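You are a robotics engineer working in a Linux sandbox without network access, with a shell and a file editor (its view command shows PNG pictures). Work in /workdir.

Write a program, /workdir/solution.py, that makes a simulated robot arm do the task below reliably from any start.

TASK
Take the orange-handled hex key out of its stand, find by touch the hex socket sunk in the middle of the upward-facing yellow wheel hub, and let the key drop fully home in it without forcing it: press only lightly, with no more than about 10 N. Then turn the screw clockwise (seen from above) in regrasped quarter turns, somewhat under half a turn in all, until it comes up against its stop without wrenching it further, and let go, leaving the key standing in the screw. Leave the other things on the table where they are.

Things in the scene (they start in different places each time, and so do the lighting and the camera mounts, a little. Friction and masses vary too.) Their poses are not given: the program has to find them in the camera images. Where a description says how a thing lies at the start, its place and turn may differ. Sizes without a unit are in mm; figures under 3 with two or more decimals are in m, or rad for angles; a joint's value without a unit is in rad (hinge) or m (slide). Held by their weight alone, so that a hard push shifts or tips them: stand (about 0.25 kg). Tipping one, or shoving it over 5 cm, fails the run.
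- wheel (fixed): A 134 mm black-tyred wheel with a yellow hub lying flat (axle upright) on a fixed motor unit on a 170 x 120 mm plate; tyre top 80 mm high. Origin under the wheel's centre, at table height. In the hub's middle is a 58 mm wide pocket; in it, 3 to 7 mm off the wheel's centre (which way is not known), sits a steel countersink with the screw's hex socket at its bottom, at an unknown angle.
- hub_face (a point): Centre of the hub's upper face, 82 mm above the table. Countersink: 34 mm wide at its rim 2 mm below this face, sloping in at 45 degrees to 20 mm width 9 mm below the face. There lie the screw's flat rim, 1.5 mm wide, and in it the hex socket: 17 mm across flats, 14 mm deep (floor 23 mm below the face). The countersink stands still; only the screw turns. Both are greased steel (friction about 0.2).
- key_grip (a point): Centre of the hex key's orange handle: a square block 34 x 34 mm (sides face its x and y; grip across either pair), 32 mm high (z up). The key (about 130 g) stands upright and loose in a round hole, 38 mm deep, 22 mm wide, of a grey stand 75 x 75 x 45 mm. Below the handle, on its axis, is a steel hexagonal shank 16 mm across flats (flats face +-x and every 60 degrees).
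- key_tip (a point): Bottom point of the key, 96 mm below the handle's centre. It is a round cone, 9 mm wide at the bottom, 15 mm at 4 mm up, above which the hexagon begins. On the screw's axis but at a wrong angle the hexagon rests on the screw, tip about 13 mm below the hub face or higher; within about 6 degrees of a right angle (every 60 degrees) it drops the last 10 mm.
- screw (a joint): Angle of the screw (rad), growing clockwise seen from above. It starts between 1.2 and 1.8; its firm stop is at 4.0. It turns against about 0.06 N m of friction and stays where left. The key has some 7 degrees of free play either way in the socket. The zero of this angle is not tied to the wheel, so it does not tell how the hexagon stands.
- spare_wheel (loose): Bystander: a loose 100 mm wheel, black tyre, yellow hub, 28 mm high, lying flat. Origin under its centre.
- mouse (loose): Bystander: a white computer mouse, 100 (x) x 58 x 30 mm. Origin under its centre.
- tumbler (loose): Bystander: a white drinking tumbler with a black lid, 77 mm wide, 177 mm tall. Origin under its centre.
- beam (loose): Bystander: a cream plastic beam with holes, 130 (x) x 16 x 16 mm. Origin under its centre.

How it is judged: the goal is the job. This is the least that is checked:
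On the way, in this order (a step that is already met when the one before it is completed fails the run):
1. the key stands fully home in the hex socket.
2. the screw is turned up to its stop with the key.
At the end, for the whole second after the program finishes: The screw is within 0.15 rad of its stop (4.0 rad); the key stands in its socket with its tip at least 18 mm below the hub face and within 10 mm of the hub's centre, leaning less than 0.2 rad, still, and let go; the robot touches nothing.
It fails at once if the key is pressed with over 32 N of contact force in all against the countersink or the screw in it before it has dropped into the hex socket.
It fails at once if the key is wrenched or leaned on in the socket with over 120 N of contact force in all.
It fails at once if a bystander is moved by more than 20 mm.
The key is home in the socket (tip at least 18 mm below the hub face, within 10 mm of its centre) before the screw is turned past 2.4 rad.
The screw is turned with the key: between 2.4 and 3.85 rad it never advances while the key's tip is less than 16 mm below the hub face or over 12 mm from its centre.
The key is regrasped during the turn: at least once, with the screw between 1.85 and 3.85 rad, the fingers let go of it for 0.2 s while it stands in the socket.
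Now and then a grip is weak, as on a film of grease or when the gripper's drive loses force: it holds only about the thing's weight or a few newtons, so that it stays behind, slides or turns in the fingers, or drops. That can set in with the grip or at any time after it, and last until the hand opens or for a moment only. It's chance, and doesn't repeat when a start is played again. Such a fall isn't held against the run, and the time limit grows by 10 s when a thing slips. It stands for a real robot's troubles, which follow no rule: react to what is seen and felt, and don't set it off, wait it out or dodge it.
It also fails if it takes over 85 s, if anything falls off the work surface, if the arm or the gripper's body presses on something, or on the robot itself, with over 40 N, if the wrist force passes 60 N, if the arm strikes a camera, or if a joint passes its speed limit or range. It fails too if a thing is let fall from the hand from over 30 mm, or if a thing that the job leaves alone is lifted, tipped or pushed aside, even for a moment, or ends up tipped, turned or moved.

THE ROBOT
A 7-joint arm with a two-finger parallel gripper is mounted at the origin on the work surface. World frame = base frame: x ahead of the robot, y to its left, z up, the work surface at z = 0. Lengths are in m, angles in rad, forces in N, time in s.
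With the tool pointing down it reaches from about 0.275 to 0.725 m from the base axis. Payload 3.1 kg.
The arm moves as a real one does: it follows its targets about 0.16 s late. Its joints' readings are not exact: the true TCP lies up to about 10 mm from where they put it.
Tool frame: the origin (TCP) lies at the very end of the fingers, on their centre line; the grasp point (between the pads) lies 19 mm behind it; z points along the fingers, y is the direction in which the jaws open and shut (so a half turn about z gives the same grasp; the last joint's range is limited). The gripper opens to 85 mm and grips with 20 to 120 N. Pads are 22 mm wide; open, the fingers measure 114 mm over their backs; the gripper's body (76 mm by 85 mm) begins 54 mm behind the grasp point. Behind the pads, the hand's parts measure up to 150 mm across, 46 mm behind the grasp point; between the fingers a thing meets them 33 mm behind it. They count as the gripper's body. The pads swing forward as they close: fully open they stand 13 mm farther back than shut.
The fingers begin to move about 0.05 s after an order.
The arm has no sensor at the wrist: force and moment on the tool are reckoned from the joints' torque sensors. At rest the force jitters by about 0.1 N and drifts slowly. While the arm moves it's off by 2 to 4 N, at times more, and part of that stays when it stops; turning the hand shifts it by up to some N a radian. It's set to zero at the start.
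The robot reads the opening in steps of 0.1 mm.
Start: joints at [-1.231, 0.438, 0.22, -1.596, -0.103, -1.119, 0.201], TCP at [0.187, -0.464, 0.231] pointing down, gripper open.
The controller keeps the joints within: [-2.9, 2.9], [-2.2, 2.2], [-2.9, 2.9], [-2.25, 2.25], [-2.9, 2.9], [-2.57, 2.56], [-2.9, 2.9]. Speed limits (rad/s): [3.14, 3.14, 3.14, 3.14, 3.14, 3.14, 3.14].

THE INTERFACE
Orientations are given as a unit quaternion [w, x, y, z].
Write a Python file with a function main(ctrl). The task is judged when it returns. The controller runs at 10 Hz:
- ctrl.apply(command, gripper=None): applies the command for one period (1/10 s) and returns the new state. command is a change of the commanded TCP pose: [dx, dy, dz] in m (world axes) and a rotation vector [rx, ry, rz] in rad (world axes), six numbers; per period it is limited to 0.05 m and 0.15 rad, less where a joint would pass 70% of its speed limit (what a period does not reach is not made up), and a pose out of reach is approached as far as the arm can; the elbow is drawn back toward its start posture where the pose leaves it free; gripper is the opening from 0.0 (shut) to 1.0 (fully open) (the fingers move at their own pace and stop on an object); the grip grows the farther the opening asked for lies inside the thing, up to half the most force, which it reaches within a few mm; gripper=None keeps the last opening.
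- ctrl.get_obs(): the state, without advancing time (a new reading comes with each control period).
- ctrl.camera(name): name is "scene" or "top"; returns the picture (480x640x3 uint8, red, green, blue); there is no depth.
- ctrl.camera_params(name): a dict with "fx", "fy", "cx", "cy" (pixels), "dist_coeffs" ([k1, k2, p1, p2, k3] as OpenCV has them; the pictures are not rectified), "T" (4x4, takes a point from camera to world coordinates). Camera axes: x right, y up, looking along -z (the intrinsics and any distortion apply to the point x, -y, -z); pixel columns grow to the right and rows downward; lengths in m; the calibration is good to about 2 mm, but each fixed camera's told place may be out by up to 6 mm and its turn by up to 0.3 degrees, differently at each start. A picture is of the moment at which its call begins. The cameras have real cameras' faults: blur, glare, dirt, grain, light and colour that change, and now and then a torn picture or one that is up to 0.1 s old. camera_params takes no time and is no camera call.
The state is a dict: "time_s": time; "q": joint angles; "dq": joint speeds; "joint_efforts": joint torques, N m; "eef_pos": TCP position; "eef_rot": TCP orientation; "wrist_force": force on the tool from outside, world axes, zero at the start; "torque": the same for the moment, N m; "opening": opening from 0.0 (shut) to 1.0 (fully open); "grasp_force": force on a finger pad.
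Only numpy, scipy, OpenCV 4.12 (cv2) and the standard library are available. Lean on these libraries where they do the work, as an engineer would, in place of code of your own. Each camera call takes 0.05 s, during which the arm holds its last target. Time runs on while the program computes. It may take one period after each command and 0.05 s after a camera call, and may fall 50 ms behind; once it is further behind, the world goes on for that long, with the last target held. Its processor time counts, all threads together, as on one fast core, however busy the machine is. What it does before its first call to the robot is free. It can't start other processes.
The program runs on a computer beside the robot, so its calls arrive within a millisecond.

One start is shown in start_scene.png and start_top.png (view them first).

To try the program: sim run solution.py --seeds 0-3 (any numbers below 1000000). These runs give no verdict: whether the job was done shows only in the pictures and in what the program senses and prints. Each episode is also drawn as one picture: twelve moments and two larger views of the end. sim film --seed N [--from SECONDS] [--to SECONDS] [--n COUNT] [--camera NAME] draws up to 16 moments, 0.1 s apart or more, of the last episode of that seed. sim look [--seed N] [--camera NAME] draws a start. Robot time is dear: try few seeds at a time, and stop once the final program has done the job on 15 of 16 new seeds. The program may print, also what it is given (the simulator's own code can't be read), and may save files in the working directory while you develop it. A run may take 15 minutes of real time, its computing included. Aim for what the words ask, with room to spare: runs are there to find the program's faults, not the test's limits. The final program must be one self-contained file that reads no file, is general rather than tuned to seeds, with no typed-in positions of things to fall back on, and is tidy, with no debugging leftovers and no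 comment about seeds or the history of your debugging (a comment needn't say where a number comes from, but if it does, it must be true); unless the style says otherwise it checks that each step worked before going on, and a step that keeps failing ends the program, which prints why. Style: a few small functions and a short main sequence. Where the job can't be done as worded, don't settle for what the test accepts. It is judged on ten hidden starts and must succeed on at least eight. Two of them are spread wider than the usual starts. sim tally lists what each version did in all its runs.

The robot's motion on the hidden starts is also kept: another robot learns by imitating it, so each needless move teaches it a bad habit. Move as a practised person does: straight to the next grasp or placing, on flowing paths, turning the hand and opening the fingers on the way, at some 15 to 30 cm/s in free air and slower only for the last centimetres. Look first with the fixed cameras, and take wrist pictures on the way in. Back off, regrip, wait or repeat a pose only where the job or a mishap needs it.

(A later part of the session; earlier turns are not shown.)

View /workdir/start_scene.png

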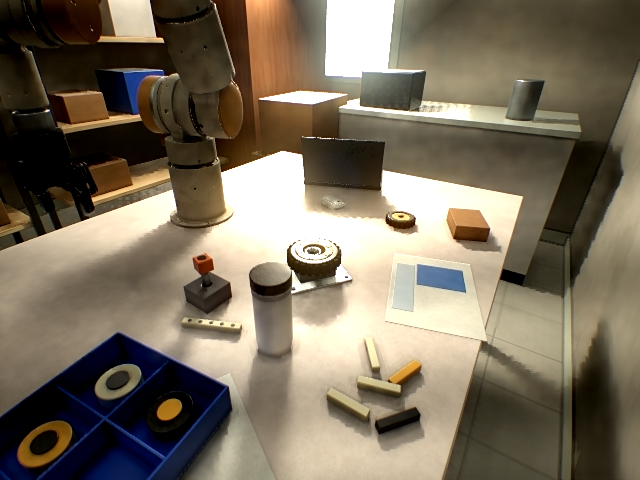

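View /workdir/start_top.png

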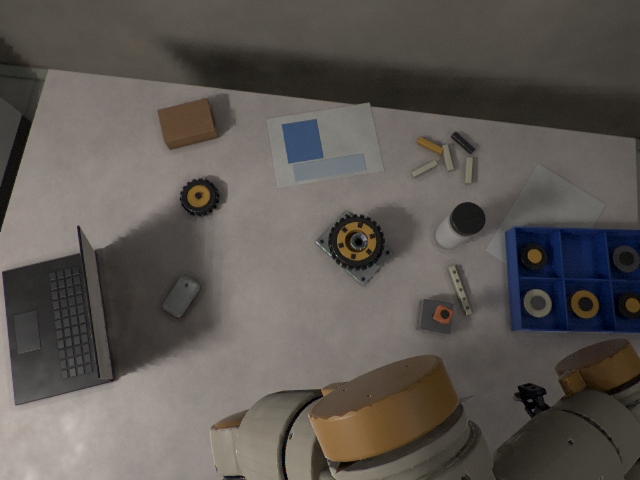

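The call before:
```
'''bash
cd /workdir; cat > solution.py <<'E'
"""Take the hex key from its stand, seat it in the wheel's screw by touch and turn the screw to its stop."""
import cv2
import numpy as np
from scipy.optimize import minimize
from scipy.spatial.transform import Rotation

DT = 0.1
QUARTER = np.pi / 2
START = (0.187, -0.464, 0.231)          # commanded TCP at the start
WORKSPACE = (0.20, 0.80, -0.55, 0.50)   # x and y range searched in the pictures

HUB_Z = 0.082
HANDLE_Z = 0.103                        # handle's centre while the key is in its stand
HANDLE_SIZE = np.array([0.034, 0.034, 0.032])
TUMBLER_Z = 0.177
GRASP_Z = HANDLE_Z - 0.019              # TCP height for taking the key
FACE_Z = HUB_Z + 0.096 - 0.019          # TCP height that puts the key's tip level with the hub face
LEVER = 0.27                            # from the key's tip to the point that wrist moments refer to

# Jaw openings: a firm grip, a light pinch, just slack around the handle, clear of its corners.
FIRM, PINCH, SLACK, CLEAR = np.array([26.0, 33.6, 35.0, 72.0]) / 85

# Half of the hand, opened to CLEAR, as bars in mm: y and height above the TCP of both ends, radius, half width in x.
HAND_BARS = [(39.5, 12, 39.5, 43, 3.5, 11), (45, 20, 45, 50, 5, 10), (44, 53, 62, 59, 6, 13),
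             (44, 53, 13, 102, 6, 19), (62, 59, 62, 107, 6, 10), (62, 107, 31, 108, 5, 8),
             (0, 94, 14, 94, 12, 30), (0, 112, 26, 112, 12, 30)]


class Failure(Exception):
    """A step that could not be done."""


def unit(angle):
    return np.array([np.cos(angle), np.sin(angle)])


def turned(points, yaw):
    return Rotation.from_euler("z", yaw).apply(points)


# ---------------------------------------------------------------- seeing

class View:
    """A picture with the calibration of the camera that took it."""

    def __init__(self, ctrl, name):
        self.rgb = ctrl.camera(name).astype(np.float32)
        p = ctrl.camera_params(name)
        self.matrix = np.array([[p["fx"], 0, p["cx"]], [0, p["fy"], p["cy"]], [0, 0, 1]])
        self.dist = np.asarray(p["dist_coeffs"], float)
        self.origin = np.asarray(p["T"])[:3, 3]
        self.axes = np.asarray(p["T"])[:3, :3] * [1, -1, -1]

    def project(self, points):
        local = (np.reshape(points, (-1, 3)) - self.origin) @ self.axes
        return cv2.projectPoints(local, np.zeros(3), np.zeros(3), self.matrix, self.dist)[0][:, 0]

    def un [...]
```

View /workdir/pics/a.png

```text
seed 1: ran (34.18 s, 0.12 s of it while the program computed)
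  peaks (forces smoothed over 0.04 s; joint_speed as a share of its limit): {'wrist_N': 18.04, 'joint_speed': 0.38}
  printed:
    aim [ -4.5 -12. ] 0.76905483 0.9486573934555054 [ 45.97853078 -39.0476648 ]
    held (array([-2.5 ,  0.25]), 0.829147458076477)
    held (array([-2.5,  1.5]), 0.9275355339050293)
    seated [ -8.71665362  10.83957112 -12.12566345]
    data/r_2465333.pkl
seed 1 drawn, picture: /workdir/pics/film_5_1.png
1 run
6.5 glide 620.4 48.4 192.1 e -13.5 -29.6 3.1 y 0.93 F -1.2 S 0.1 1.1 Tz 0.65 g 35.1 60.3
6.6 glide 629.3 69.4 191.9 e -10.9 -23.0 2.9 y 0.93 F -0.3 S 0.3 1.3 Tz 0.62 g 35.1 60.3
6.7 glide 636.5 86.4 191.7 e -7.9 -15.5 2.7 y 0.93 F -1.7 S -0.0 1.1 Tz 0.61 g 35.1 60.3
6.8 glide 641.6 98.6 191.4 e -4.5 -7.0 2.4 y 0.93 F -1.6 S -0.1 1.4 Tz 0.75 g 35.1 60.3
6.9 glide 644.6 104.8 191.0 e -1.5 -0.9 2.0 y 0.93 F -1.5 S 0.1 1.2 Tz 0.63 g 35.1 60.3
7.0 hold 645.6 106.1 190.2 e -0.5 0.4 1.2 y 0.93 F -0.8 S 0.2 1.1 Tz 0.59 g 35.1 60.3
7.2 glide 646.2 107.4 189.8 e 0.1 1.7 3.2 y 0.93 F -1.0 S 0.0 1.2 Tz 0.64 g 35.1 60.3
7.3 glide 645.7 105.9 188.5 e -0.4 0.2 7.6 y 0.93 F -0.8 S 0.1 1.1 Tz 0.67 g 35.1 60.3
7.4 glide 647.5 104.9 185.4 e 1.4 -0.7 11.7 y 0.93 F 0.3 S 0.4 1.1 Tz 0.58 g 35.1 60.3
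7.5 glide 648.2 104.9 179.2 e 2.1 -0.8 12.0 y 0.93 F -1.0 S -0.1 0.9 Tz 0.72 g 35.1 60.3
7.6 glide 646.8 105.2 171.2 e 0.7 -0.5 7.9 y 0.93 F -0.7 S 0.2 1.2 Tz 0.67 g 35.1 60.3
7.7 glide 646.2 105.6 165.9 e 0.1 -0.0 2.9 y 0.93 F -1.5 S 0.1 1.1 Tz 0.65 g 35.1 60.3
7.8 hold 646.3 105.7 164.0 e 0.1 0.1 1.0 y 0.93 F -0.2 S 0.4 1.2 Tz 0.65 g 35.1 60.3
7.9 seat 646.4 105.8 163.7 e 0.2 0.2 1.1 y 0.93 F -0.1 S -0.0 -0.0 Tz -0.03 g 35.1 60.3
8.0 seat 646.1 105.9 163.3 e -0.0 0.3 1.0 y 0.93 F 0.2 S 0.1 -0.0 Tz -0.07 g 35.1 60.3
8.1 seat 645.7 105.9 162.5 e -0.4 0.3 0.6 y 0.93 F 0.4 S 0.0 0.1 Tz 0.01 g 35.1 60.3
8.2 seat 645.4 105.9 161.8 e -0.7 0.2 0.2 y 0.93 F 0.5 S 0.0 0.1 Tz -0.02 g 35.1 60.3
8.3 seat 645.1 105.9 161.3 e -1.0 0.2 0.0 y 0.93 F -0.2 S -0.1 -0.0 Tz 0.03 g 35.1 60.3
8.4 seat 645.0 105.9 160.8 e -1.1 0.3 -0.1 y 0.93 F -0.0 S -0.1 -0.0 Tz -0.00 g 35.1 60.3
8.5 seat 645.7 106.0 161.0 e -0.4 0.3 0.4 y 0.93 F -0.4 S -0.2 -0.1 Tz 0.07 g 35.1 60.3
8.6 seat 646.0 106.0 160.8 e -0.1 0.3 0.6 y 0.93 F -0.4 S -0.2 -0.0 Tz 0.03 g 35.1 60.3
8.7 seat 646.1 106.0 160.5 e -0.0 0.4 0.6 y 0.93 F -0.2 S -0.1 -0.0 Tz 0.04 g 35.1 60.3
8.8 seat 646.1 106.1 160.2 e 0.0 0.4 0.7 y 0.93 F -0.4 S -0.1 -0.0 Tz 0.04 g 35.1 60.3
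8.9 seat 646.2 106.1 159.9 e 0.1 0.4 0.7 y 0.93 F 0.3 S 0.0 0.1 Tz 0.06 g 35.1 60.3
9.0 seat 646.2 106.0 159.6 e 0.1 0.4 0.8 y 0.93 F -0.2 S -0.1 0.0 Tz 0.05 g 35.1 60.3
9.1 seat 646.2 106.1 159.3 e 0.1 0.5 0.8 y 0.93 F 0.2 S -0.3 0.2 Tz -0.01 g 35.1 60.7
9.2 seat 646.2 106.3 159.0 e 0.1 0.6 0.9 y 0.93 F 1.3 S -0.5 0.5 Tz -0.05 g 35.1 61.3
9.3 seat 646.2 106.4 158.7 e 0.1 0.8 0.9 y 0.93 F 1.8 S -1.1 1.1 Tz -0.03 g 35.1 62.0
9.4 seat 646.2 106.6 158.4 e 0.3 0.7 1.0 y 0.93 F 3.2 S -1.6 1.7 Tz -0.02 g 35.1 62.9
9.5 seat 646.2 106.8 158.1 e 0.5 0.7 0.9 y 0.93 F 3.9 S -2.1 2.1 Tz -0.05 g 35.1 63.6
9.6 seat 646.1 106.9 157.9 e 0.6 0.6 0.8 y 0.93 F 4.5 S -2.2 2.4 Tz -0.04 g 35.1 63.9
9.7 seat 646.1 106.9 157.9 e 0.8 0.4 0.8 y 0.93 F 4.6 S -2.3 2.4 Tz -0.05 g 35.1 64.0
9.8 seat 646.1 107.0 157.9 e 1.0 0.3 0.8 y 0.93 F 4.7 S -2.2 2.3 Tz -0.01 g 35.1 64.0
9.9 seat 646.0 107.2 157.8 e 1.2 0.2 0.7 y 0.93 F 4.2 S -2.0 2.1 Tz -0.00 g 35.1 63.8
10.0 seat 646.0 107.3 157.8 e 1.3 0.1 0.7 y 0.93 F 3.2 S -1.8 1.8 Tz -0.01 g 35.1 63.4
10.1 seat 645.9 107.4 157.8 e 1.4 -0.0 0.8 y 0.93 F 2.9 S -1.4 1.5 Tz -0.05 g 35.1 62.9
10.2 seat 645.9 107.5 157.7 e 1.6 -0.1 1.0 y 0.93 F 2.6 S -1.2 1.3 Tz -0.06 g 35.1 62.6
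10.3 seat 645.4 107.8 157.3 e 1.4 -0.1 0.9 y 0.93 F 1.8 S -0.8 1.2 Tz -0.07 g 35.1 62.2
10.4 seat 644.7 108.1 156.7 e 0.8 -0.0 0.6 y 0.93 F 1.3 S -0.5 1.1 Tz -0.08 g 35.1 61.8
10.5 seat 644.4 108.2 156.4 e 0.7 -0.1 0.7 y 0.93 F 1.6 S -0.4 1.0 Tz -0.07 g 35.1 61.7
10.6 seat 644.3 108.4 156.3 e 0.5 0.0 0.9 y 0.93 F 1.8 S -0.3 0.6 Tz -0.06 g 35.1 61.5
10.7 seat 644.2 108.5 156.2 e 0.5 0.2 1.2 y 0.93 F 2.0 S -0.4 0.5 Tz -0.05 g 35.1 61.5
10.8 seat 644.3 108.6 156.1 e 0.5 0.2 1.5 y 0.93 F 2.6 S -0.6 0.5 Tz -0.07 g 35.1 61.5
10.9 seat 644.3 108.7 156.0 e 0.6 0.3 1.6 y 0.93 F 5.1 S -1.0 0.8 Tz -0.09 g 35.1 62.2
11.0 seat 644.3 108.9 155.8 e 0.7 0.2 1.4 y 0.93 F 8.9 S -1.5 1.3 Tz -0.07 g 35.1 63.2
11.1 seat 644.3 108.9 155.7 e 0.8 0.0 1.2 y 0.93 F 8.9 S -1.4 1.1 Tz -0.08 g 35.1 63.3
11.2 seat 644.3 109.0 155.7 e 0.9 -0.1 1.1 y 0.93 F 8.5 S -1.1 0.7 Tz -0.08 g 35.1 62.8
11.3 seat 644.2 109.1 155.7 e 1.0 -0.3 1.1 y 0.93 F 7.8 S -0.8 0.3 Tz -0.08 g 35.1 62.3
11.4 seat 644.2 109.3 155.7 e 1.0 -0.5 1.1 y 0.93 F 7.4 S -0.4 -0.1 Tz -0.10 g 35.1 61.8
11.5 seat 644.1 109.3 155.7 e 1.1 -0.6 1.1 y 0.93 F 7.1 S -0.1 -0.3 Tz -0.11 g 35.1 61.3
11.6 seat 644.1 109.5 155.7 e 1.2 -0.7 1.1 y 0.93 F 6.5 S 0.1 -0.8 Tz -0.11 g 35.1 60.9
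11.7 seat 644.0 109.6 155.6 e 1.3 -0.9 1.0 y 0.93 F 5.8 S 0.3 -1.0 Tz -0.10 g 35.1 60.4
11.8 seat 644.0 109.8 155.6 e 1.3 -1.0 1.0 y 0.93 F 5.0 S 0.5 -1.4 Tz -0.09 g 35.1 60.0
11.9 seat 643.8 110.0 155.5 e 1.3 -1.1 0.9 y 0.93 F 4.3 S 0.5 -1.6 Tz -0.12 g 35.1 59.8
12.0 seat 642.2 111.4 154.2 e -0.1 0.1 -0.3 y 0.93 F -1.2 S -0.1 -0.1 Tz -0.12 g 35.1 60.4
12.1 seat 642.2 111.8 154.5 e -0.2 0.5 0.3 y 0.93 F -0.3 S 0.2 -0.2 Tz -0.14 g 35.1 60.4
12.2 seat 642.2 111.7 154.3 e -0.1 0.4 0.4 y 0.93 F -1.2 S -0.1 -0.3 Tz -0.12 g 35.1 60.4
12.3 seat 642.5 111.6 154.4 e 0.1 0.3 0.9 y 0.93 F -0.4 S 0.0 -0.2 Tz -0.06 g 35.1 60.4
12.4 seat 642.3 111.8 153.7 e -0.1 0.5 0.5 y 0.93 F -0.5 S -0.2 -0.1 Tz -0.06 g 35.1 60.5
12.5 seat 642.3 111.9 153.3 e -0.0 0.5 0.5 y 0.93 F 0.8 S -0.4 0.2 Tz -0.07 g 35.1 60.9
12.6 seat 642.4 112.0 153.2 e 0.1 0.6 0.7 y 0.93 F 1.5 S -0.6 0.6 Tz -0.04 g 35.1 61.4
12.7 seat 642.5 112.1 153.0 e 0.2 0.7 0.9 y 0.93 F 2.6 S -1.0 1.1 Tz -0.03 g 35.1 61.9
12.8 seat 642.6 112.1 152.8 e 0.5 0.6 1.0 y 0.93 F 3.6 S -1.6 1.4 Tz -0.00 g 35.1 62.6
12.9 seat 642.7 112.2 152.7 e 0.7 0.4 1.0 y 0.93 F 5.2 S -1.8 1.6 Tz -0.03 g 35.1 63.1
13.0 seat 642.6 112.3 152.6 e 0.9 0.3 0.9 y 0.93 F 7.2 S -1.6 1.5 Tz -0.04 g 35.1 63.3
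13.1 seat 642.5 112.3 152.5 e 1.0 0.2 0.8 y 0.93 F 8.5 S -1.4 1.5 Tz -0.04 g 35.1 63.3
13.2 seat 642.4 112.4 152.3 e 1.1 0.1 0.6 y 0.93 F 9.1 S -1.2 1.3 Tz -0.03 g 35.1 63.2
13.3 seat 642.3 112.5 152.2 e 1.2 -0.1 0.4 y 0.93 F 10.0 S -0.9 1.3 Tz -0.04 g 35.1 63.1
13.4 seat 642.1 112.6 152.1 e 1.3 -0.1 0.1 y 0.93 F 10.3 S -0.6 1.1 Tz -0.06 g 35.1 62.8
13.5 seat 640.7 113.4 150.7 e 0.1 0.5 -1.5 y 0.93 F 1.9 S -0.6 1.8 Tz -0.02 g 35.1 62.4
13.6 seat 640.4 113.4 150.8 e -0.1 0.1 -1.0 y 0.93 F 1.7 S -0.6 1.4 Tz -0.04 g 35.1 61.9
13.7 seat 640.4 113.5 150.6 e -0.0 -0.1 -0.8 y 0.93 F 1.9 S -1.1 1.5 Tz -0.03 g 35.1 62.2
13.8 seat 640.2 113.7 150.4 e 0.0 -0.1 -0.7 y 0.93 F 1.0 S -0.8 1.0 Tz -0.04 g 35.1 62.0
13.9 seat 640.1 113.9 150.2 e 0.0 -0.1 -0.6 y 0.93 F 0.8 S -0.9 1.0 Tz -0.02 g 35.1 61.9
14.0 seat 639.9 114.2 149.9 e 0.1 -0.0 -0.5 y 0.93 F 0.8 S -0.8 1.0 Tz -0.01 g 35.1 61.9
14.1 seat 639.7 114.4 149.6 e 0.1 -0.0 -0.4 y 0.93 F 1.0 S -0.8 1.0 Tz -0.00 g 35.1 61.8
14.2 seat 639.6 114.7 149.3 e 0.1 0.0 -0.4 y 0.93 F 1.3 S -0.6 1.0 Tz -0.01 g 35.1 61.8
14.3 seat 639.6 114.8 149.2 e 0.3 -0.1 -0.1 y 0.93 F 2.7 S -0.7 0.8 Tz -0.01 g 35.1 61.8
14.4 seat 639.5 115.0 149.3 e 0.2 0.0 0.2 y 0.93 F 0.6 S -0.5 0.3 Tz 0.01 g 35.1 61.2
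14.5 seat 639.4 115.1 149.3 e 0.1 0.1 0.5 y 0.93 F 0.7 S -0.6 0.2 Tz 0.00 g 35.1 61.1
14.6 seat 639.5 115.2 149.2 e 0.2 0.2 0.8 y 0.93 F 1.5 S -0.7 0.2 Tz -0.01 g 35.1 61.2
14.7 seat 639.6 115.2 149.2 e 0.3 0.3 1.1 y 0.93 F 2.2 S -1.0 0.3 Tz 0.02 g 35.1 61.5
14.8 seat 639.7 115.3 149.1 e 0.4 0.4 1.4 y 0.93 F 3.0 S -1.3 0.3 Tz 0.01 g 35.1 61.8
14.9 seat 639.7 115.3 149.1 e 0.5 0.4 1.6 y 0.93 F 3.9 S -1.6 0.4 Tz 0.01 g 35.1 62.1
15.0 seat 639.8 115.4 149.1 e 0.6 0.2 1.6 y 0.93 F 4.8 S -1.8 0.5 Tz 0.03 g 35.1 62.5
15.1 seat 639.8 115.4 149.0 e 0.8 -0.0 1.6 y 0.93 F 5.4 S -1.9 0.3 Tz 0.01 g 35.1 62.5
15.2 seat 639.8 115.6 149.0 e 1.0 -0.1 1.5 y 0.93 F 6.4 S -1.5 0.2 Tz -0.01 g 35.1 62.4
15.3 seat 639.8 115.7 148.9 e 1.1 -0.3 1.5 y 0.93 F 6.5 S -1.4 -0.2 Tz -0.00 g 35.1 62.1
15.4 seat 639.7 115.7 148.9 e 1.2 -0.5 1.4 y 0.93 F 7.3 S -1.0 -0.5 Tz -0.01 g 35.1 61.8
15.5 seat 639.7 115.8 148.8 e 1.4 -0.6 1.4 y 0.93 F 8.0 S -0.7 -0.8 Tz -0.02 g 35.1 61.5
15.6 seat 639.6 115.9 148.8 e 1.5 -0.8 1.3 y 0.93 F 8.3 S -0.6 -1.0 Tz -0.03 g 35.1 61.2
15.7 seat 639.6 116.1 148.7 e 1.6 -0.9 1.3 y 0.93 F 9.0 S -0.3 -1.3 Tz -0.01 g 35.1 60.9
15.8 seat 639.5 116.2 148.7 e 1.7 -1.0 1.1 y 0.93 F 9.2 S -0.1 -1.5 Tz 0.01 g 35.1 60.6
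15.9 seat 639.5 116.3 148.6 e 1.8 -1.2 1.0 y 0.93 F 9.6 S 0.1 -1.8 Tz 0.03 g 35.1 60.2
16.0 seat 639.4 116.4 148.5 e 1.9 -1.3 0.8 y 0.93 F 9.7 S 0.5 -2.1 Tz 0.06 g 35.1 59.8
16.1 seat 639.2 116.6 148.5 e 1.9 -1.4 0.6 y 0.93 F 9.9 S 0.8 -2.1 Tz 0.02 g 35.1 59.6
16.2 seat 638.4 117.4 147.7 e 1.2 -0.9 -0.3 y 0.93 F 0.2 S 0.3 -0.3 Tz 0.01 g 35.1 60.2
16.3 seat 637.9 117.7 147.5 e 0.7 -0.5 -0.2 y 0.93 F 2.3 S 1.0 -1.0 Tz 0.04 g 35.1 59.8
16.4 seat 637.9 117.9 147.4 e 0.5 -0.1 0.1 y 0.93 F 3.7 S 1.8 -1.9 Tz 0.01 g 35.1 59.3
16.5 seat 637.8 117.9 147.4 e 0.2 0.1 0.1 y 0.93 F 4.0 S 2.1 -2.1 Tz 0.02 g 35.1 59.1
16.6 seat 637.9 118.0 147.4 e 0.1 0.4 0.2 y 0.93 F 4.2 S 2.2 -2.2 Tz 0.03 g 35.1 59.0
16.7 seat 637.8 118.0 147.4 e -0.1 0.6 0.3 y 0.93 F 4.3 S 2.3 -2.2 Tz 0.04 g 35.1 59.0
16.8 seat 637.9 117.9 147.4 e -0.4 0.8 0.3 y 0.93 F 4.3 S 2.3 -2.1 Tz 0.04 g 35.1 59.0
16.9 seat 637.8 118.0 147.4 e -0.6 1.0 0.3 y 0.93 F 4.3 S 2.3 -2.2 Tz 0.04 g 35.1 59.0
17.0 seat 637.8 118.0 147.4 e -0.8 1.2 0.4 y 0.93 F 4.3 S 2.2 -2.1 Tz 0.04 g 35.1 59.0
17.1 seat 638.1 118.2 147.5 e -0.8 1.6 0.5 y 0.93 F 1.1 S 1.2 -1.9 Tz 0.03 g 35.1 59.4
17.2 seat 638.4 118.4 147.7 e -0.6 2.1 1.1 y 0.93 F -0.5 S -0.2 -1.5 Tz 0.07 g 35.1 60.3
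17.3 seat 638.8 118.6 148.3 e -0.2 2.6 2.0 y 0.93 F 0.9 S -0.2 -0.4 Tz 0.04 g 35.1 61.2
17.4 seat 638.9 118.6 148.3 e -0.1 2.6 2.3 y 0.93 F 0.2 S -0.7 -0.3 Tz 0.00 g 35.1 61.5
17.5 seat 638.9 118.6 148.0 e 0.2 2.7 2.5 y 0.93 F 4.3 S -0.6 -0.5 Tz 0.00 g 35.1 62.0
17.6 seat 638.9 118.1 147.7 e 0.5 2.3 2.2 y 0.93 F 7.4 S -1.6 0.6 Tz 0.02 g 35.1 63.8
17.7 seat 639.0 117.7 147.6 e 0.8 2.1 2.1 y 0.93 F 6.4 S -1.6 0.8 Tz 0.02 g 35.1 64.0
17.8 seat 638.9 117.8 147.6 e 1.1 2.2 2.1 y 0.93 F 6.1 S -1.5 0.8 Tz 0.04 g 35.1 63.9
17.9 seat 638.9 117.7 147.6 e 1.4 2.3 2.0 y 0.93 F 6.1 S -1.4 0.7 Tz 0.04 g 35.1 63.8
18.0 seat 638.9 117.7 147.6 e 1.6 2.4 2.0 y 0.93 F 6.5 S -1.4 0.8 Tz 0.05 g 35.1 63.8
18.1 seat 638.8 117.7 147.4 e 1.8 2.5 1.8 y 0.93 F 9.3 S -1.2 0.6 Tz 0.06 g 35.1 63.8
18.2 seat 638.7 117.6 147.3 e 2.0 2.5 1.6 y 0.93 F 11.4 S -1.1 0.7 Tz -0.00 g 35.1 64.1
18.3 seat 638.6 117.3 147.1 e 2.2 2.3 1.2 y 0.93 F 13.8 S -1.2 1.5 Tz -0.03 g 35.1 65.1
18.4 seat 638.5 117.3 147.0 e 2.3 2.4 0.8 y 0.93 F 16.2 S -0.7 1.3 Tz -0.03 g 35.1 65.2
18.5 seat 638.4 117.1 146.9 e 2.5 2.4 0.4 y 0.93 F 17.9 S -0.3 1.4 Tz -0.03 g 35.1 65.3
18.6 seat 638.3 117.0 146.8 e 2.7 2.4 0.0 y 0.93 F 19.4 S -0.1 1.4 Tz -0.04 g 35.1 65.6
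18.7 seat 638.1 116.9 146.6 e 2.7 2.3 -0.5 y 0.93 F 12.4 S 2.1 0.5 Tz -0.11 g 35.1 63.0
18.8 seat 637.8 116.7 146.6 e 2.8 2.3 -0.8 y 0.93 F 10.3 S 2.8 0.0 Tz -0.10 g 35.1 61.7
18.9 seat 637.6 116.6 146.7 e 2.8 2.2 -0.9 y 0.93 F 8.9 S 3.6 -0.1 Tz -0.12 g 35.1 60.8
19.0 seat 637.4 116.5 146.9 e 1.6 2.2 -0.7 y 0.93 F 8.1 S 3.9 -0.2 Tz -0.15 g 35.1 60.2
19.1 hold 637.4 116.5 146.9 e 1.6 2.2 -0.7 y 0.93 F 8.4 S 3.8 -0.3 Tz -0.15 g 35.2 56.2
19.2 hold 637.4 116.2 146.9 e 1.6 1.9 -0.7 y 0.93 F 9.2 S 3.3 0.7 Tz -0.15 g 35.2 57.1
19.3 glide 637.4 116.2 146.8 e 1.6 1.9 0.2 y 0.93 F 9.0 S 3.5 0.4 Tz -0.17 g 35.2 57.0
19.4 glide 637.4 116.2 146.8 e 1.6 1.9 2.5 y 0.93 F 9.0 S 3.4 0.6 Tz -0.16 g 35.2 57.1
19.5 glide 637.9 116.5 146.8 e 2.1 2.2 5.1 y 0.93 F 10.0 S 1.3 0.6 Tz -0.16 g 35.2 58.6
19.6 glide 638.5 116.7 146.6 e 2.7 2.4 7.0 y 0.93 F 14.0 S -1.3 1.5 Tz -0.16 g 35.3 61.6
19.7 glide 638.5 116.5 145.0 e 2.7 2.2 6.0 y 0.93 F 9.6 S 0.8 0.7 Tz -0.13 g 35.2 58.0
19.8 twist 638.6 116.4 143.2 e 2.8 2.1 4.2 y 0.89 F -0.8 S -0.7 0.7 Tz -0.03 g 35.2 58.4
19.9 twist 637.9 115.1 142.1 e 2.1 0.8 3.1 y 0.84 F -2.5 S -0.7 3.6 Tz -0.02 g 35.2 59.9
20.0 twist 636.8 114.1 140.7 e 1.2 -0.8 1.7 y 0.80 F -4.2 S 1.3 4.4 Tz -0.03 g 35.2 58.5
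20.2 twist 636.5 114.2 140.2 e 0.6 -1.5 1.2 y 0.74 F -7.9 S 1.5 2.8 Tz 0.02 g 35.2 59.3
20.3 twist 636.5 114.2 139.8 e 0.4 -1.9 0.8 y 0.66 F -9.7 S 0.9 1.5 Tz 0.01 g 35.2 59.4
20.4 twist 636.6 114.4 139.5 e 0.4 -1.9 0.5 y 0.58 F -10.3 S -0.3 0.6 Tz 0.17 g 35.2 59.6
20.5 twist 636.8 114.5 139.4 e 0.6 -1.8 0.4 y 0.50 F -8.8 S -1.4 -0.6 Tz 0.05 g 35.2 59.7
20.6 twist 636.9 114.4 139.3 e 0.8 -1.8 0.3 y 0.42 F -7.6 S -2.6 -1.2 Tz 0.09 g 35.2 59.8
20.7 twist 636.7 114.1 139.3 e 1.1 -1.9 0.3 y 0.34 F -6.4 S -3.1 -1.8 Tz 0.10 g 35.2 59.6
20.8 twist 636.3 113.8 139.3 e 1.1 -1.9 0.3 y 0.26 F -7.0 S -3.7 -2.2 Tz 0.20 g 35.2 59.2
20.9 twist 635.6 113.4 139.3 e 1.1 -1.9 0.3 y 0.18 F -8.5 S -4.0 -2.4 Tz 0.09 g 35.2 59.2
21.0 twist 634.8 113.0 139.2 e 0.9 -2.0 0.2 y 0.10 F -6.8 S -3.0 -2.3 Tz 0.14 g 35.2 59.2
21.1 twist 633.8 112.6 139.3 e 0.4 -2.0 0.3 y 0.02 F -7.4 S -2.6 -2.1 Tz 0.01 g 35.2 59.2
21.2 twist 632.9 112.3 139.2 e -0.1 -1.9 0.2 y -0.06 F -8.6 S -2.7 -1.7 Tz 0.08 g 35.2 59.4
21.3 twist 632.1 112.1 139.2 e -0.4 -1.9 0.2 y -0.14 F -8.1 S -2.9 -1.2 Tz 0.14 g 35.2 59.6
21.4 twist 631.4 111.9 139.2 e -0.7 -1.9 0.2 y -0.22 F -7.4 S -2.9 -1.1 Tz -0.00 g 35.2 59.8
21.5 twist 630.7 111.8 139.2 e -0.9 -1.8 0.2 y -0.30 F -6.7 S -3.1 -0.8 Tz -0.02 g 35.2 59.9
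21.6 twist 630.0 111.8 139.1 e -1.1 -1.7 0.1 y -0.38 F -6.7 S -3.3 -0.6 Tz 0.02 g 35.2 59.9
21.7 twist 629.5 111.7 139.1 e -1.2 -1.7 0.1 y -0.46 F -6.2 S -4.0 -0.6 Tz -0.10 g 35.2 59.7
21.8 twist 628.9 111.7 139.1 e -1.1 -1.6 0.1 y -0.54 F -6.4 S -4.1 -0.3 Tz 0.06 g 35.2 59.4
21.9 twist 628.2 111.8 139.0 e -1.1 -1.5 0.0 y -0.60 F -5.9 S -4.5 -0.2 Tz -0.11 g 35.2 59.2
22.0 twist 627.6 111.9 139.1 e -0.9 -1.3 0.1 y -0.64 F -9.0 S -5.3 0.2 Tz -0.23 g 35.2 59.1
22.1 twist 627.4 112.0 139.1 e -0.2 -1.3 0.1 y -0.66 F -7.3 S -5.9 -0.6 Tz -0.06 g 35.1 59.1
22.2 hold 627.4 111.9 138.8 e -0.2 -1.4 -0.2 y -0.66 F -5.1 S -6.5 -0.2 Tz -0.15 g 35.1 59.4
22.3 hold 627.6 112.5 137.7 e -0.0 -0.7 -1.3 y -0.66 F -7.7 S -0.6 -1.9 Tz -0.30 g 41.0 0.0
22.4 hold 626.6 114.5 136.1 e -1.1 1.3 -2.9 y -0.66 F -9.0 S -0.6 -1.8 Tz -0.28 g 55.6 0.0
22.5 glide 626.8 115.5 137.2 e -0.9 2.3 -1.8 y -0.65 F -9.3 S -0.7 -1.6 Tz -0.30 g 69.9 0.0
22.6 glide 627.5 114.6 138.6 e -0.2 1.3 -0.4 y -0.60 F -8.6 S -0.7 -1.7 Tz -0.29 g 72.0 0.0
22.7 glide 627.6 114.1 139.0 e -0.0 0.9 -0.0 y -0.53 F -9.1 S -0.8 -1.5 Tz -0.27 g 72.0 0.0
22.8 glide 627.6 114.0 139.0 e -0.1 0.7 0.0 y -0.45 F -8.4 S -0.5 -1.7 Tz -0.20 g 72.0 0.0
22.9 glide 627.6 113.9 139.0 e -0.0 0.6 0.0 y -0.34 F -8.6 S -0.6 -1.6 Tz -0.15 g 72.0 0.0
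23.0 glide 627.6 113.8 139.1 e -0.0 0.6 0.1 y -0.22 F -9.5 S -0.8 -1.5 Tz -0.26 g 72.0 0.0
23.1 glide 627.6 113.7 139.1 e -0.0 0.5 0.1 y -0.10 F -9.0 S -0.7 -1.4 Tz -0.11 g 72.0 0.0
23.2 glide 627.6 113.7 139.1 e -0.0 0.4 0.1 y 0.04 F -9.6 S -0.7 -1.3 Tz -0.05 g 72.0 0.0
23.3 glide 627.6 113.5 139.2 e 0.0 0.2 0.2 y 0.17 F -8.5 S -0.5 -1.4 Tz -0.03 g 72.0 0.0
23.4 glide 627.7 113.4 139.2 e 0.0 0.1 0.2 y 0.31 F -9.6 S -0.8 -1.2 Tz -0.04 g 72.0 0.0
23.5 glide 627.7 113.3 139.3 e 0.1 0.0 0.3 y 0.44 F -8.4 S -0.4 -1.1 Tz 0.11 g 72.0 0.0
23.6 glide 627.7 113.2 139.3 e 0.1 -0.0 0.3 y 0.56 F -9.2 S -0.8 -1.1 Tz 0.16 g 72.0 0.0
23.7 glide 627.9 113.2 139.4 e 0.2 -0.1 0.4 y 0.67 F -9.6 S -1.0 -1.1 Tz 0.08 g 72.0 0.0
23.8 glide 628.0 113.1 139.4 e 0.4 -0.1 0.4 y 0.76 F -9.4 S -0.9 -1.1 Tz 0.12 g 72.0 0.0
23.9 glide 628.2 113.2 139.4 e 0.5 -0.1 0.4 y 0.84 F -9.7 S -1.2 -1.1 Tz 0.14 g 72.0 0.0
24.0 glide 628.3 113.1 139.5 e 0.7 -0.1 0.5 y 0.89 F -9.4 S -1.0 -0.9 Tz 0.18 g 72.0 0.0
24.1 glide 628.4 113.1 139.5 e 0.8 -0.1 0.5 y 0.91 F -10.3 S -1.3 -1.2 Tz 0.06 g 72.0 0.0
24.2 glide 628.4 113.1 139.5 e 0.8 -0.2 0.5 y 0.91 F -7.9 S -0.8 -0.7 Tz 0.19 g 72.0 0.0
24.3 hold 628.4 113.2 139.5 e 0.8 -0.0 0.5 y 0.91 F -8.5 S -0.9 -0.8 Tz 0.17 g 72.0 0.0
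24.4 hold 628.1 109.9 139.4 e 0.5 -3.4 0.4 y 0.91 F -1.0 S -0.1 -0.3 Tz 0.00 g 66.2 0.0
24.5 hold 627.7 110.6 139.7 e 0.0 -2.6 0.7 y 0.91 F -1.4 S -0.2 -0.2 Tz -0.04 g 51.8 0.0
24.6 hold 628.4 112.3 140.8 e 0.7 -1.0 1.8 y 0.91 F 0.6 S -0.3 0.4 Tz -0.08 g 36.5 2.9
24.7 hold 628.1 113.2 141.2 e 0.4 -0.1 2.2 y 0.91 F 0.1 S -1.9 -0.5 Tz -0.00 g 34.6 47.9
24.8 twist 628.0 113.1 141.2 e 0.6 -0.1 2.2 y 0.88 F 0.9 S -1.7 -0.7 Tz -0.02 g 34.6 48.2
24.9 twist 627.9 113.1 141.0 e 0.7 0.0 2.0 y 0.82 F 6.0 S -2.9 -0.2 Tz -0.03 g 34.6 49.1
25.0 twist 627.5 113.2 141.0 e 0.8 0.2 2.0 y 0.76 F 8.6 S -3.2 0.5 Tz -0.05 g 34.6 49.6
25.1 twist 626.9 113.3 141.0 e 0.7 0.2 2.0 y 0.70 F 8.7 S -2.7 0.9 Tz 0.04 g 34.6 49.9
25.2 twist 626.4 113.6 141.0 e 0.6 0.3 2.0 y 0.64 F 8.7 S -3.2 1.0 Tz 0.09 g 34.6 49.9
25.3 twist 625.9 113.8 141.0 e 0.6 0.4 2.0 y 0.58 F 8.8 S -3.3 1.1 Tz 0.01 g 34.6 49.8
25.4 twist 625.5 114.1 141.0 e 0.7 0.5 2.0 y 0.54 F 8.8 S -3.2 1.1 Tz -0.02 g 34.6 49.8
25.5 twist 625.1 114.4 141.0 e 0.8 0.6 2.0 y 0.51 F 7.9 S -2.9 1.0 Tz -0.04 g 34.6 49.7
25.6 twist 624.6 114.6 141.0 e 0.8 0.6 2.0 y 0.49 F 7.5 S -2.6 0.8 Tz -0.05 g 34.6 49.7
25.7 twist 624.2 114.7 141.0 e 0.8 0.7 2.0 y 0.47 F 7.5 S -2.1 0.8 Tz -0.01 g 34.6 49.7
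25.8 twist 623.9 114.8 141.0 e 0.8 0.7 2.0 y 0.46 F 7.2 S -1.8 0.8 Tz 0.06 g 34.6 49.7
25.9 twist 623.6 114.9 141.0 e 0.7 0.6 2.0 y 0.44 F 6.5 S -1.8 0.7 Tz 0.02 g 34.6 49.8
26.0 twist 623.4 115.0 140.9 e 0.7 0.6 1.9 y 0.42 F 6.3 S -1.5 0.6 Tz -0.12 g 34.6 49.8
26.1 twist 623.2 115.1 141.0 e 0.7 0.7 2.0 y 0.40 F 5.8 S -1.7 0.6 Tz -0.10 g 34.6 49.8
26.2 twist 623.0 115.3 140.9 e 0.7 0.7 1.9 y 0.38 F 5.7 S -1.6 0.7 Tz 0.02 g 34.6 49.8
26.3 twist 622.8 115.4 140.9 e 0.7 0.8 1.9 y 0.37 F 6.0 S -1.4 0.8 Tz -0.05 g 34.6 49.9
26.4 twist 622.6 115.5 140.9 e 0.7 0.8 1.9 y 0.35 F 6.1 S -1.2 0.8 Tz -0.10 g 34.6 49.9
26.5 twist 622.5 115.6 141.0 e 0.7 0.9 2.0 y 0.33 F 5.7 S -1.3 0.8 Tz -0.10 g 34.6 49.9
26.6 twist 622.4 115.7 140.9 e 0.7 0.9 1.9 y 0.31 F 6.3 S -1.1 1.0 Tz -0.07 g 34.6 49.9
26.7 twist 622.2 115.9 140.9 e 0.6 0.9 1.9 y 0.29 F 6.4 S -1.0 0.9 Tz -0.09 g 34.6 50.0
26.8 twist 622.1 116.0 140.9 e 0.6 0.9 1.9 y 0.28 F 6.8 S -0.9 1.0 Tz -0.08 g 34.6 50.0
26.9 twist 622.0 116.2 140.9 e 0.6 1.0 1.9 y 0.26 F 6.1 S -1.2 1.0 Tz -0.10 g 34.6 50.0
27.0 twist 621.9 116.3 140.9 e 0.6 1.0 1.9 y 0.24 F 5.7 S -1.3 1.2 Tz -0.03 g 34.6 50.0
27.1 twist 621.8 116.4 140.9 e 0.7 1.0 1.9 y 0.22 F 6.1 S -1.1 1.1 Tz -0.14 g 34.6 50.0
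27.2 twist 621.7 116.6 140.9 e 0.7 1.1 1.9 y 0.20 F 5.5 S -1.3 1.1 Tz -0.13 g 34.6 50.0
27.3 twist 621.5 116.7 140.9 e 0.7 1.1 1.9 y 0.19 F 5.8 S -1.1 1.2 Tz -0.09 g 34.6 50.0
27.4 twist 621.4 116.9 140.9 e 0.7 1.1 1.9 y 0.17 F 5.9 S -1.0 1.2 Tz -0.03 g 34.6 50.0
27.5 twist 621.3 117.0 140.9 e 0.7 1.1 1.9 y 0.15 F 5.6 S -1.0 1.2 Tz -0.10 g 34.6 50.0
27.6 twist 621.2 117.2 140.9 e 0.7 1.1 1.9 y 0.13 F 6.1 S -0.8 1.2 Tz -0.10 g 34.6 50.0
27.7 twist 621.1 117.4 140.9 e 0.7 1.2 1.9 y 0.11 F 6.5 S -0.5 1.2 Tz -0.10 g 34.6 50.0
27.8 twist 621.0 117.5 140.9 e 0.7 1.2 1.9 y 0.10 F 6.4 S -0.7 1.2 Tz -0.09 g 34.6 50.1
27.9 twist 620.9 117.7 140.9 e 0.6 1.2 1.9 y 0.08 F 5.7 S -0.9 1.5 Tz -0.04 g 34.6 50.1
28.0 twist 620.8 117.8 140.9 e 0.7 1.2 1.9 y 0.06 F 6.3 S -0.6 1.3 Tz -0.11 g 34.6 50.0
28.1 twist 620.7 118.0 140.9 e 0.7 1.3 1.9 y 0.04 F 6.0 S -0.6 1.3 Tz -0.11 g 34.6 50.0
28.2 twist 620.7 118.1 140.9 e 0.6 1.2 1.9 y 0.02 F 5.0 S -1.0 1.4 Tz -0.13 g 34.6 50.0
28.3 twist 620.6 118.3 140.9 e 0.7 1.3 1.9 y 0.01 F 5.5 S -0.8 1.4 Tz -0.15 g 34.6 50.0
28.4 twist 620.5 118.5 140.9 e 0.7 1.2 1.9 y -0.01 F 6.0 S -0.7 1.3 Tz -0.22 g 34.6 50.0
28.5 twist 620.5 118.6 140.9 e 0.7 1.3 1.9 y -0.03 F 5.8 S -0.7 1.4 Tz -0.16 g 34.6 50.0
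28.6 twist 620.3 118.8 140.9 e 0.7 1.3 1.9 y -0.05 F 5.4 S -0.7 1.4 Tz -0.16 g 34.6 50.0
28.7 twist 620.3 119.0 140.9 e 0.7 1.3 1.9 y -0.07 F 5.0 S -0.7 1.6 Tz -0.12 g 34.6 50.0
28.8 twist 620.2 119.1 140.9 e 0.7 1.3 1.9 y -0.08 F 5.3 S -0.7 1.4 Tz -0.17 g 34.6 50.0
28.9 twist 620.2 119.3 140.9 e 0.8 1.3 1.9 y -0.10 F 4.5 S -0.8 1.6 Tz -0.10 g 34.6 50.0
29.0 twist 620.1 119.5 140.9 e 0.8 1.3 1.9 y -0.12 F 5.8 S -0.4 1.5 Tz -0.09 g 34.6 50.0
29.1 twist 620.0 119.7 140.9 e 0.7 1.3 1.9 y -0.14 F 4.9 S -0.4 1.6 Tz -0.02 g 34.6 50.0
29.2 twist 620.0 119.8 140.9 e 0.7 1.3 1.9 y -0.16 F 5.4 S -0.3 1.4 Tz -0.12 g 34.6 50.0
29.3 twist 619.9 120.0 140.9 e 0.7 1.3 1.9 y -0.17 F 5.5 S -0.4 1.3 Tz -0.23 g 34.6 50.0
29.4 twist 619.9 120.2 140.9 e 0.8 1.4 1.9 y -0.19 F 5.8 S -0.2 1.3 Tz -0.24 g 34.6 50.0
29.5 twist 619.9 120.4 140.9 e 0.7 1.4 1.9 y -0.21 F 6.5 S 0.0 1.3 Tz -0.18 g 34.6 50.0
29.6 twist 619.8 120.5 140.9 e 0.7 1.5 1.9 y -0.23 F 5.9 S -0.2 1.4 Tz -0.24 g 34.6 50.0
29.7 twist 619.8 120.7 140.9 e 0.7 1.5 1.9 y -0.25 F 5.9 S -0.3 1.4 Tz -0.28 g 34.6 49.9
29.8 twist 619.8 120.9 140.9 e 0.7 1.5 1.9 y -0.26 F 5.6 S -0.6 1.5 Tz -0.29 g 34.6 49.9
29.9 twist 619.8 121.0 140.9 e 0.8 1.5 1.9 y -0.28 F 5.8 S -0.4 1.6 Tz -0.22 g 34.6 49.8
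30.0 twist 619.8 121.2 140.9 e 0.8 1.5 1.9 y -0.30 F 6.0 S -0.3 1.5 Tz -0.32 g 34.6 49.8
30.1 twist 619.7 121.4 140.9 e 0.8 1.6 1.9 y -0.32 F 6.4 S -0.1 1.5 Tz -0.29 g 34.6 49.8
30.2 twist 619.7 121.6 140.9 e 0.8 1.6 1.9 y -0.34 F 5.0 S -0.3 1.9 Tz -0.18 g 34.6 49.8
30.3 twist 619.7 121.7 140.9 e 0.8 1.5 1.9 y -0.35 F 5.1 S -0.3 1.7 Tz -0.26 g 34.6 49.8
30.4 twist 619.7 121.9 140.9 e 0.9 1.5 1.9 y -0.37 F 5.5 S 0.0 1.6 Tz -0.13 g 34.6 49.8
30.5 twist 619.7 122.1 140.9 e 0.8 1.5 1.9 y -0.39 F 5.6 S -0.0 1.6 Tz -0.15 g 34.6 49.8
30.6 twist 619.7 122.2 140.9 e 0.9 1.5 1.9 y -0.41 F 5.2 S -0.2 1.5 Tz -0.26 g 34.6 49.8
30.7 twist 619.7 122.5 140.9 e 0.9 1.5 1.9 y -0.43 F 5.5 S -0.2 1.4 Tz -0.19 g 34.6 49.8
30.8 twist 619.7 122.6 140.9 e 0.9 1.5 1.9 y -0.44 F 5.8 S -0.1 1.3 Tz -0.23 g 34.6 49.7
30.9 twist 619.7 122.8 140.9 e 0.9 1.6 1.9 y -0.46 F 5.3 S -0.2 1.4 Tz -0.29 g 34.6 49.7
31.0 twist 619.7 123.0 140.9 e 0.9 1.6 1.9 y -0.48 F 5.1 S -0.3 1.4 Tz -0.34 g 34.6 49.7
31.1 twist 619.7 123.2 140.9 e 1.0 1.7 1.9 y -0.50 F 5.5 S -0.1 1.4 Tz -0.35 g 34.6 49.7
31.2 twist 619.7 123.3 140.9 e 1.0 1.7 1.9 y -0.52 F 5.6 S -0.1 1.4 Tz -0.35 g 34.6 49.7
31.3 twist 619.7 123.5 140.9 e 1.0 1.7 1.9 y -0.53 F 5.0 S -0.2 1.5 Tz -0.40 g 34.6 50.0
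31.4 twist 619.7 123.7 140.9 e 1.0 1.7 1.9 y -0.55 F 6.2 S 0.0 1.3 Tz -0.31 g 34.6 50.5
31.5 twist 619.7 123.8 140.9 e 1.0 1.8 1.9 y -0.57 F 5.3 S -0.3 1.4 Tz -0.30 g 34.7 51.1
31.6 twist 619.7 124.0 140.9 e 1.0 1.8 1.9 y -0.59 F 6.2 S -0.1 1.4 Tz -0.26 g 34.7 51.6
31.7 twist 619.7 124.2 140.9 e 1.0 1.9 1.9 y -0.61 F 5.6 S -0.3 1.7 Tz -0.19 g 34.7 52.2
31.8 twist 619.7 124.4 140.9 e 1.1 1.9 1.9 y -0.62 F 5.9 S -0.3 1.6 Tz -0.16 g 34.7 52.7
31.9 twist 619.7 124.6 140.9 e 1.1 1.9 1.9 y -0.64 F 4.7 S -0.2 1.9 Tz -0.12 g 34.7 53.0
32.0  619.1 124.3 140.2 e 0.5 1.6 1.2 y -0.61 F -1.1 S 0.0 -1.0 Tz -0.43 g 40.5 0.0
32.1 hold 619.6 124.2 140.7 e 1.0 1.5 1.7 y -0.61 F -0.7 S 0.1 -0.9 Tz -0.48 g 55.2 0.0
32.2 glide 619.3 126.8 139.9 e 0.7 4.1 -3.2 y -0.61 F -0.9 S 0.2 -0.8 Tz -0.52 g 69.5 0.0
32.3 glide 619.3 126.8 139.7 e 0.7 4.1 -13.8 y -0.61 F -1.0 S 0.5 -0.8 Tz -0.49 g 72.0 0.0
32.4 glide 615.4 124.2 144.2 e -3.3 1.4 -23.5 y -0.61 F -1.2 S 0.2 -1.0 Tz -0.39 g 72.0 0.0
32.5 glide 616.4 123.5 158.0 e -2.2 0.7 -24.8 y -0.61 F -1.6 S 0.0 -0.8 Tz -0.53 g 72.0 0.0
32.6 glide 618.7 123.4 175.0 e 0.1 0.7 -21.6 y -0.61 F -0.1 S 0.3 -0.9 Tz -0.44 g 72.0 0.0
32.7 glide 618.9 123.4 189.1 e 0.2 0.7 -17.0 y -0.61 F -0.3 S 0.2 -0.9 Tz -0.48 g 72.0 0.0
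32.8 glide 619.1 123.4 200.5 e 0.5 0.7 -8.5 y -0.61 F -1.3 S 0.0 -0.5 Tz -0.39 g 72.0 0.0
```

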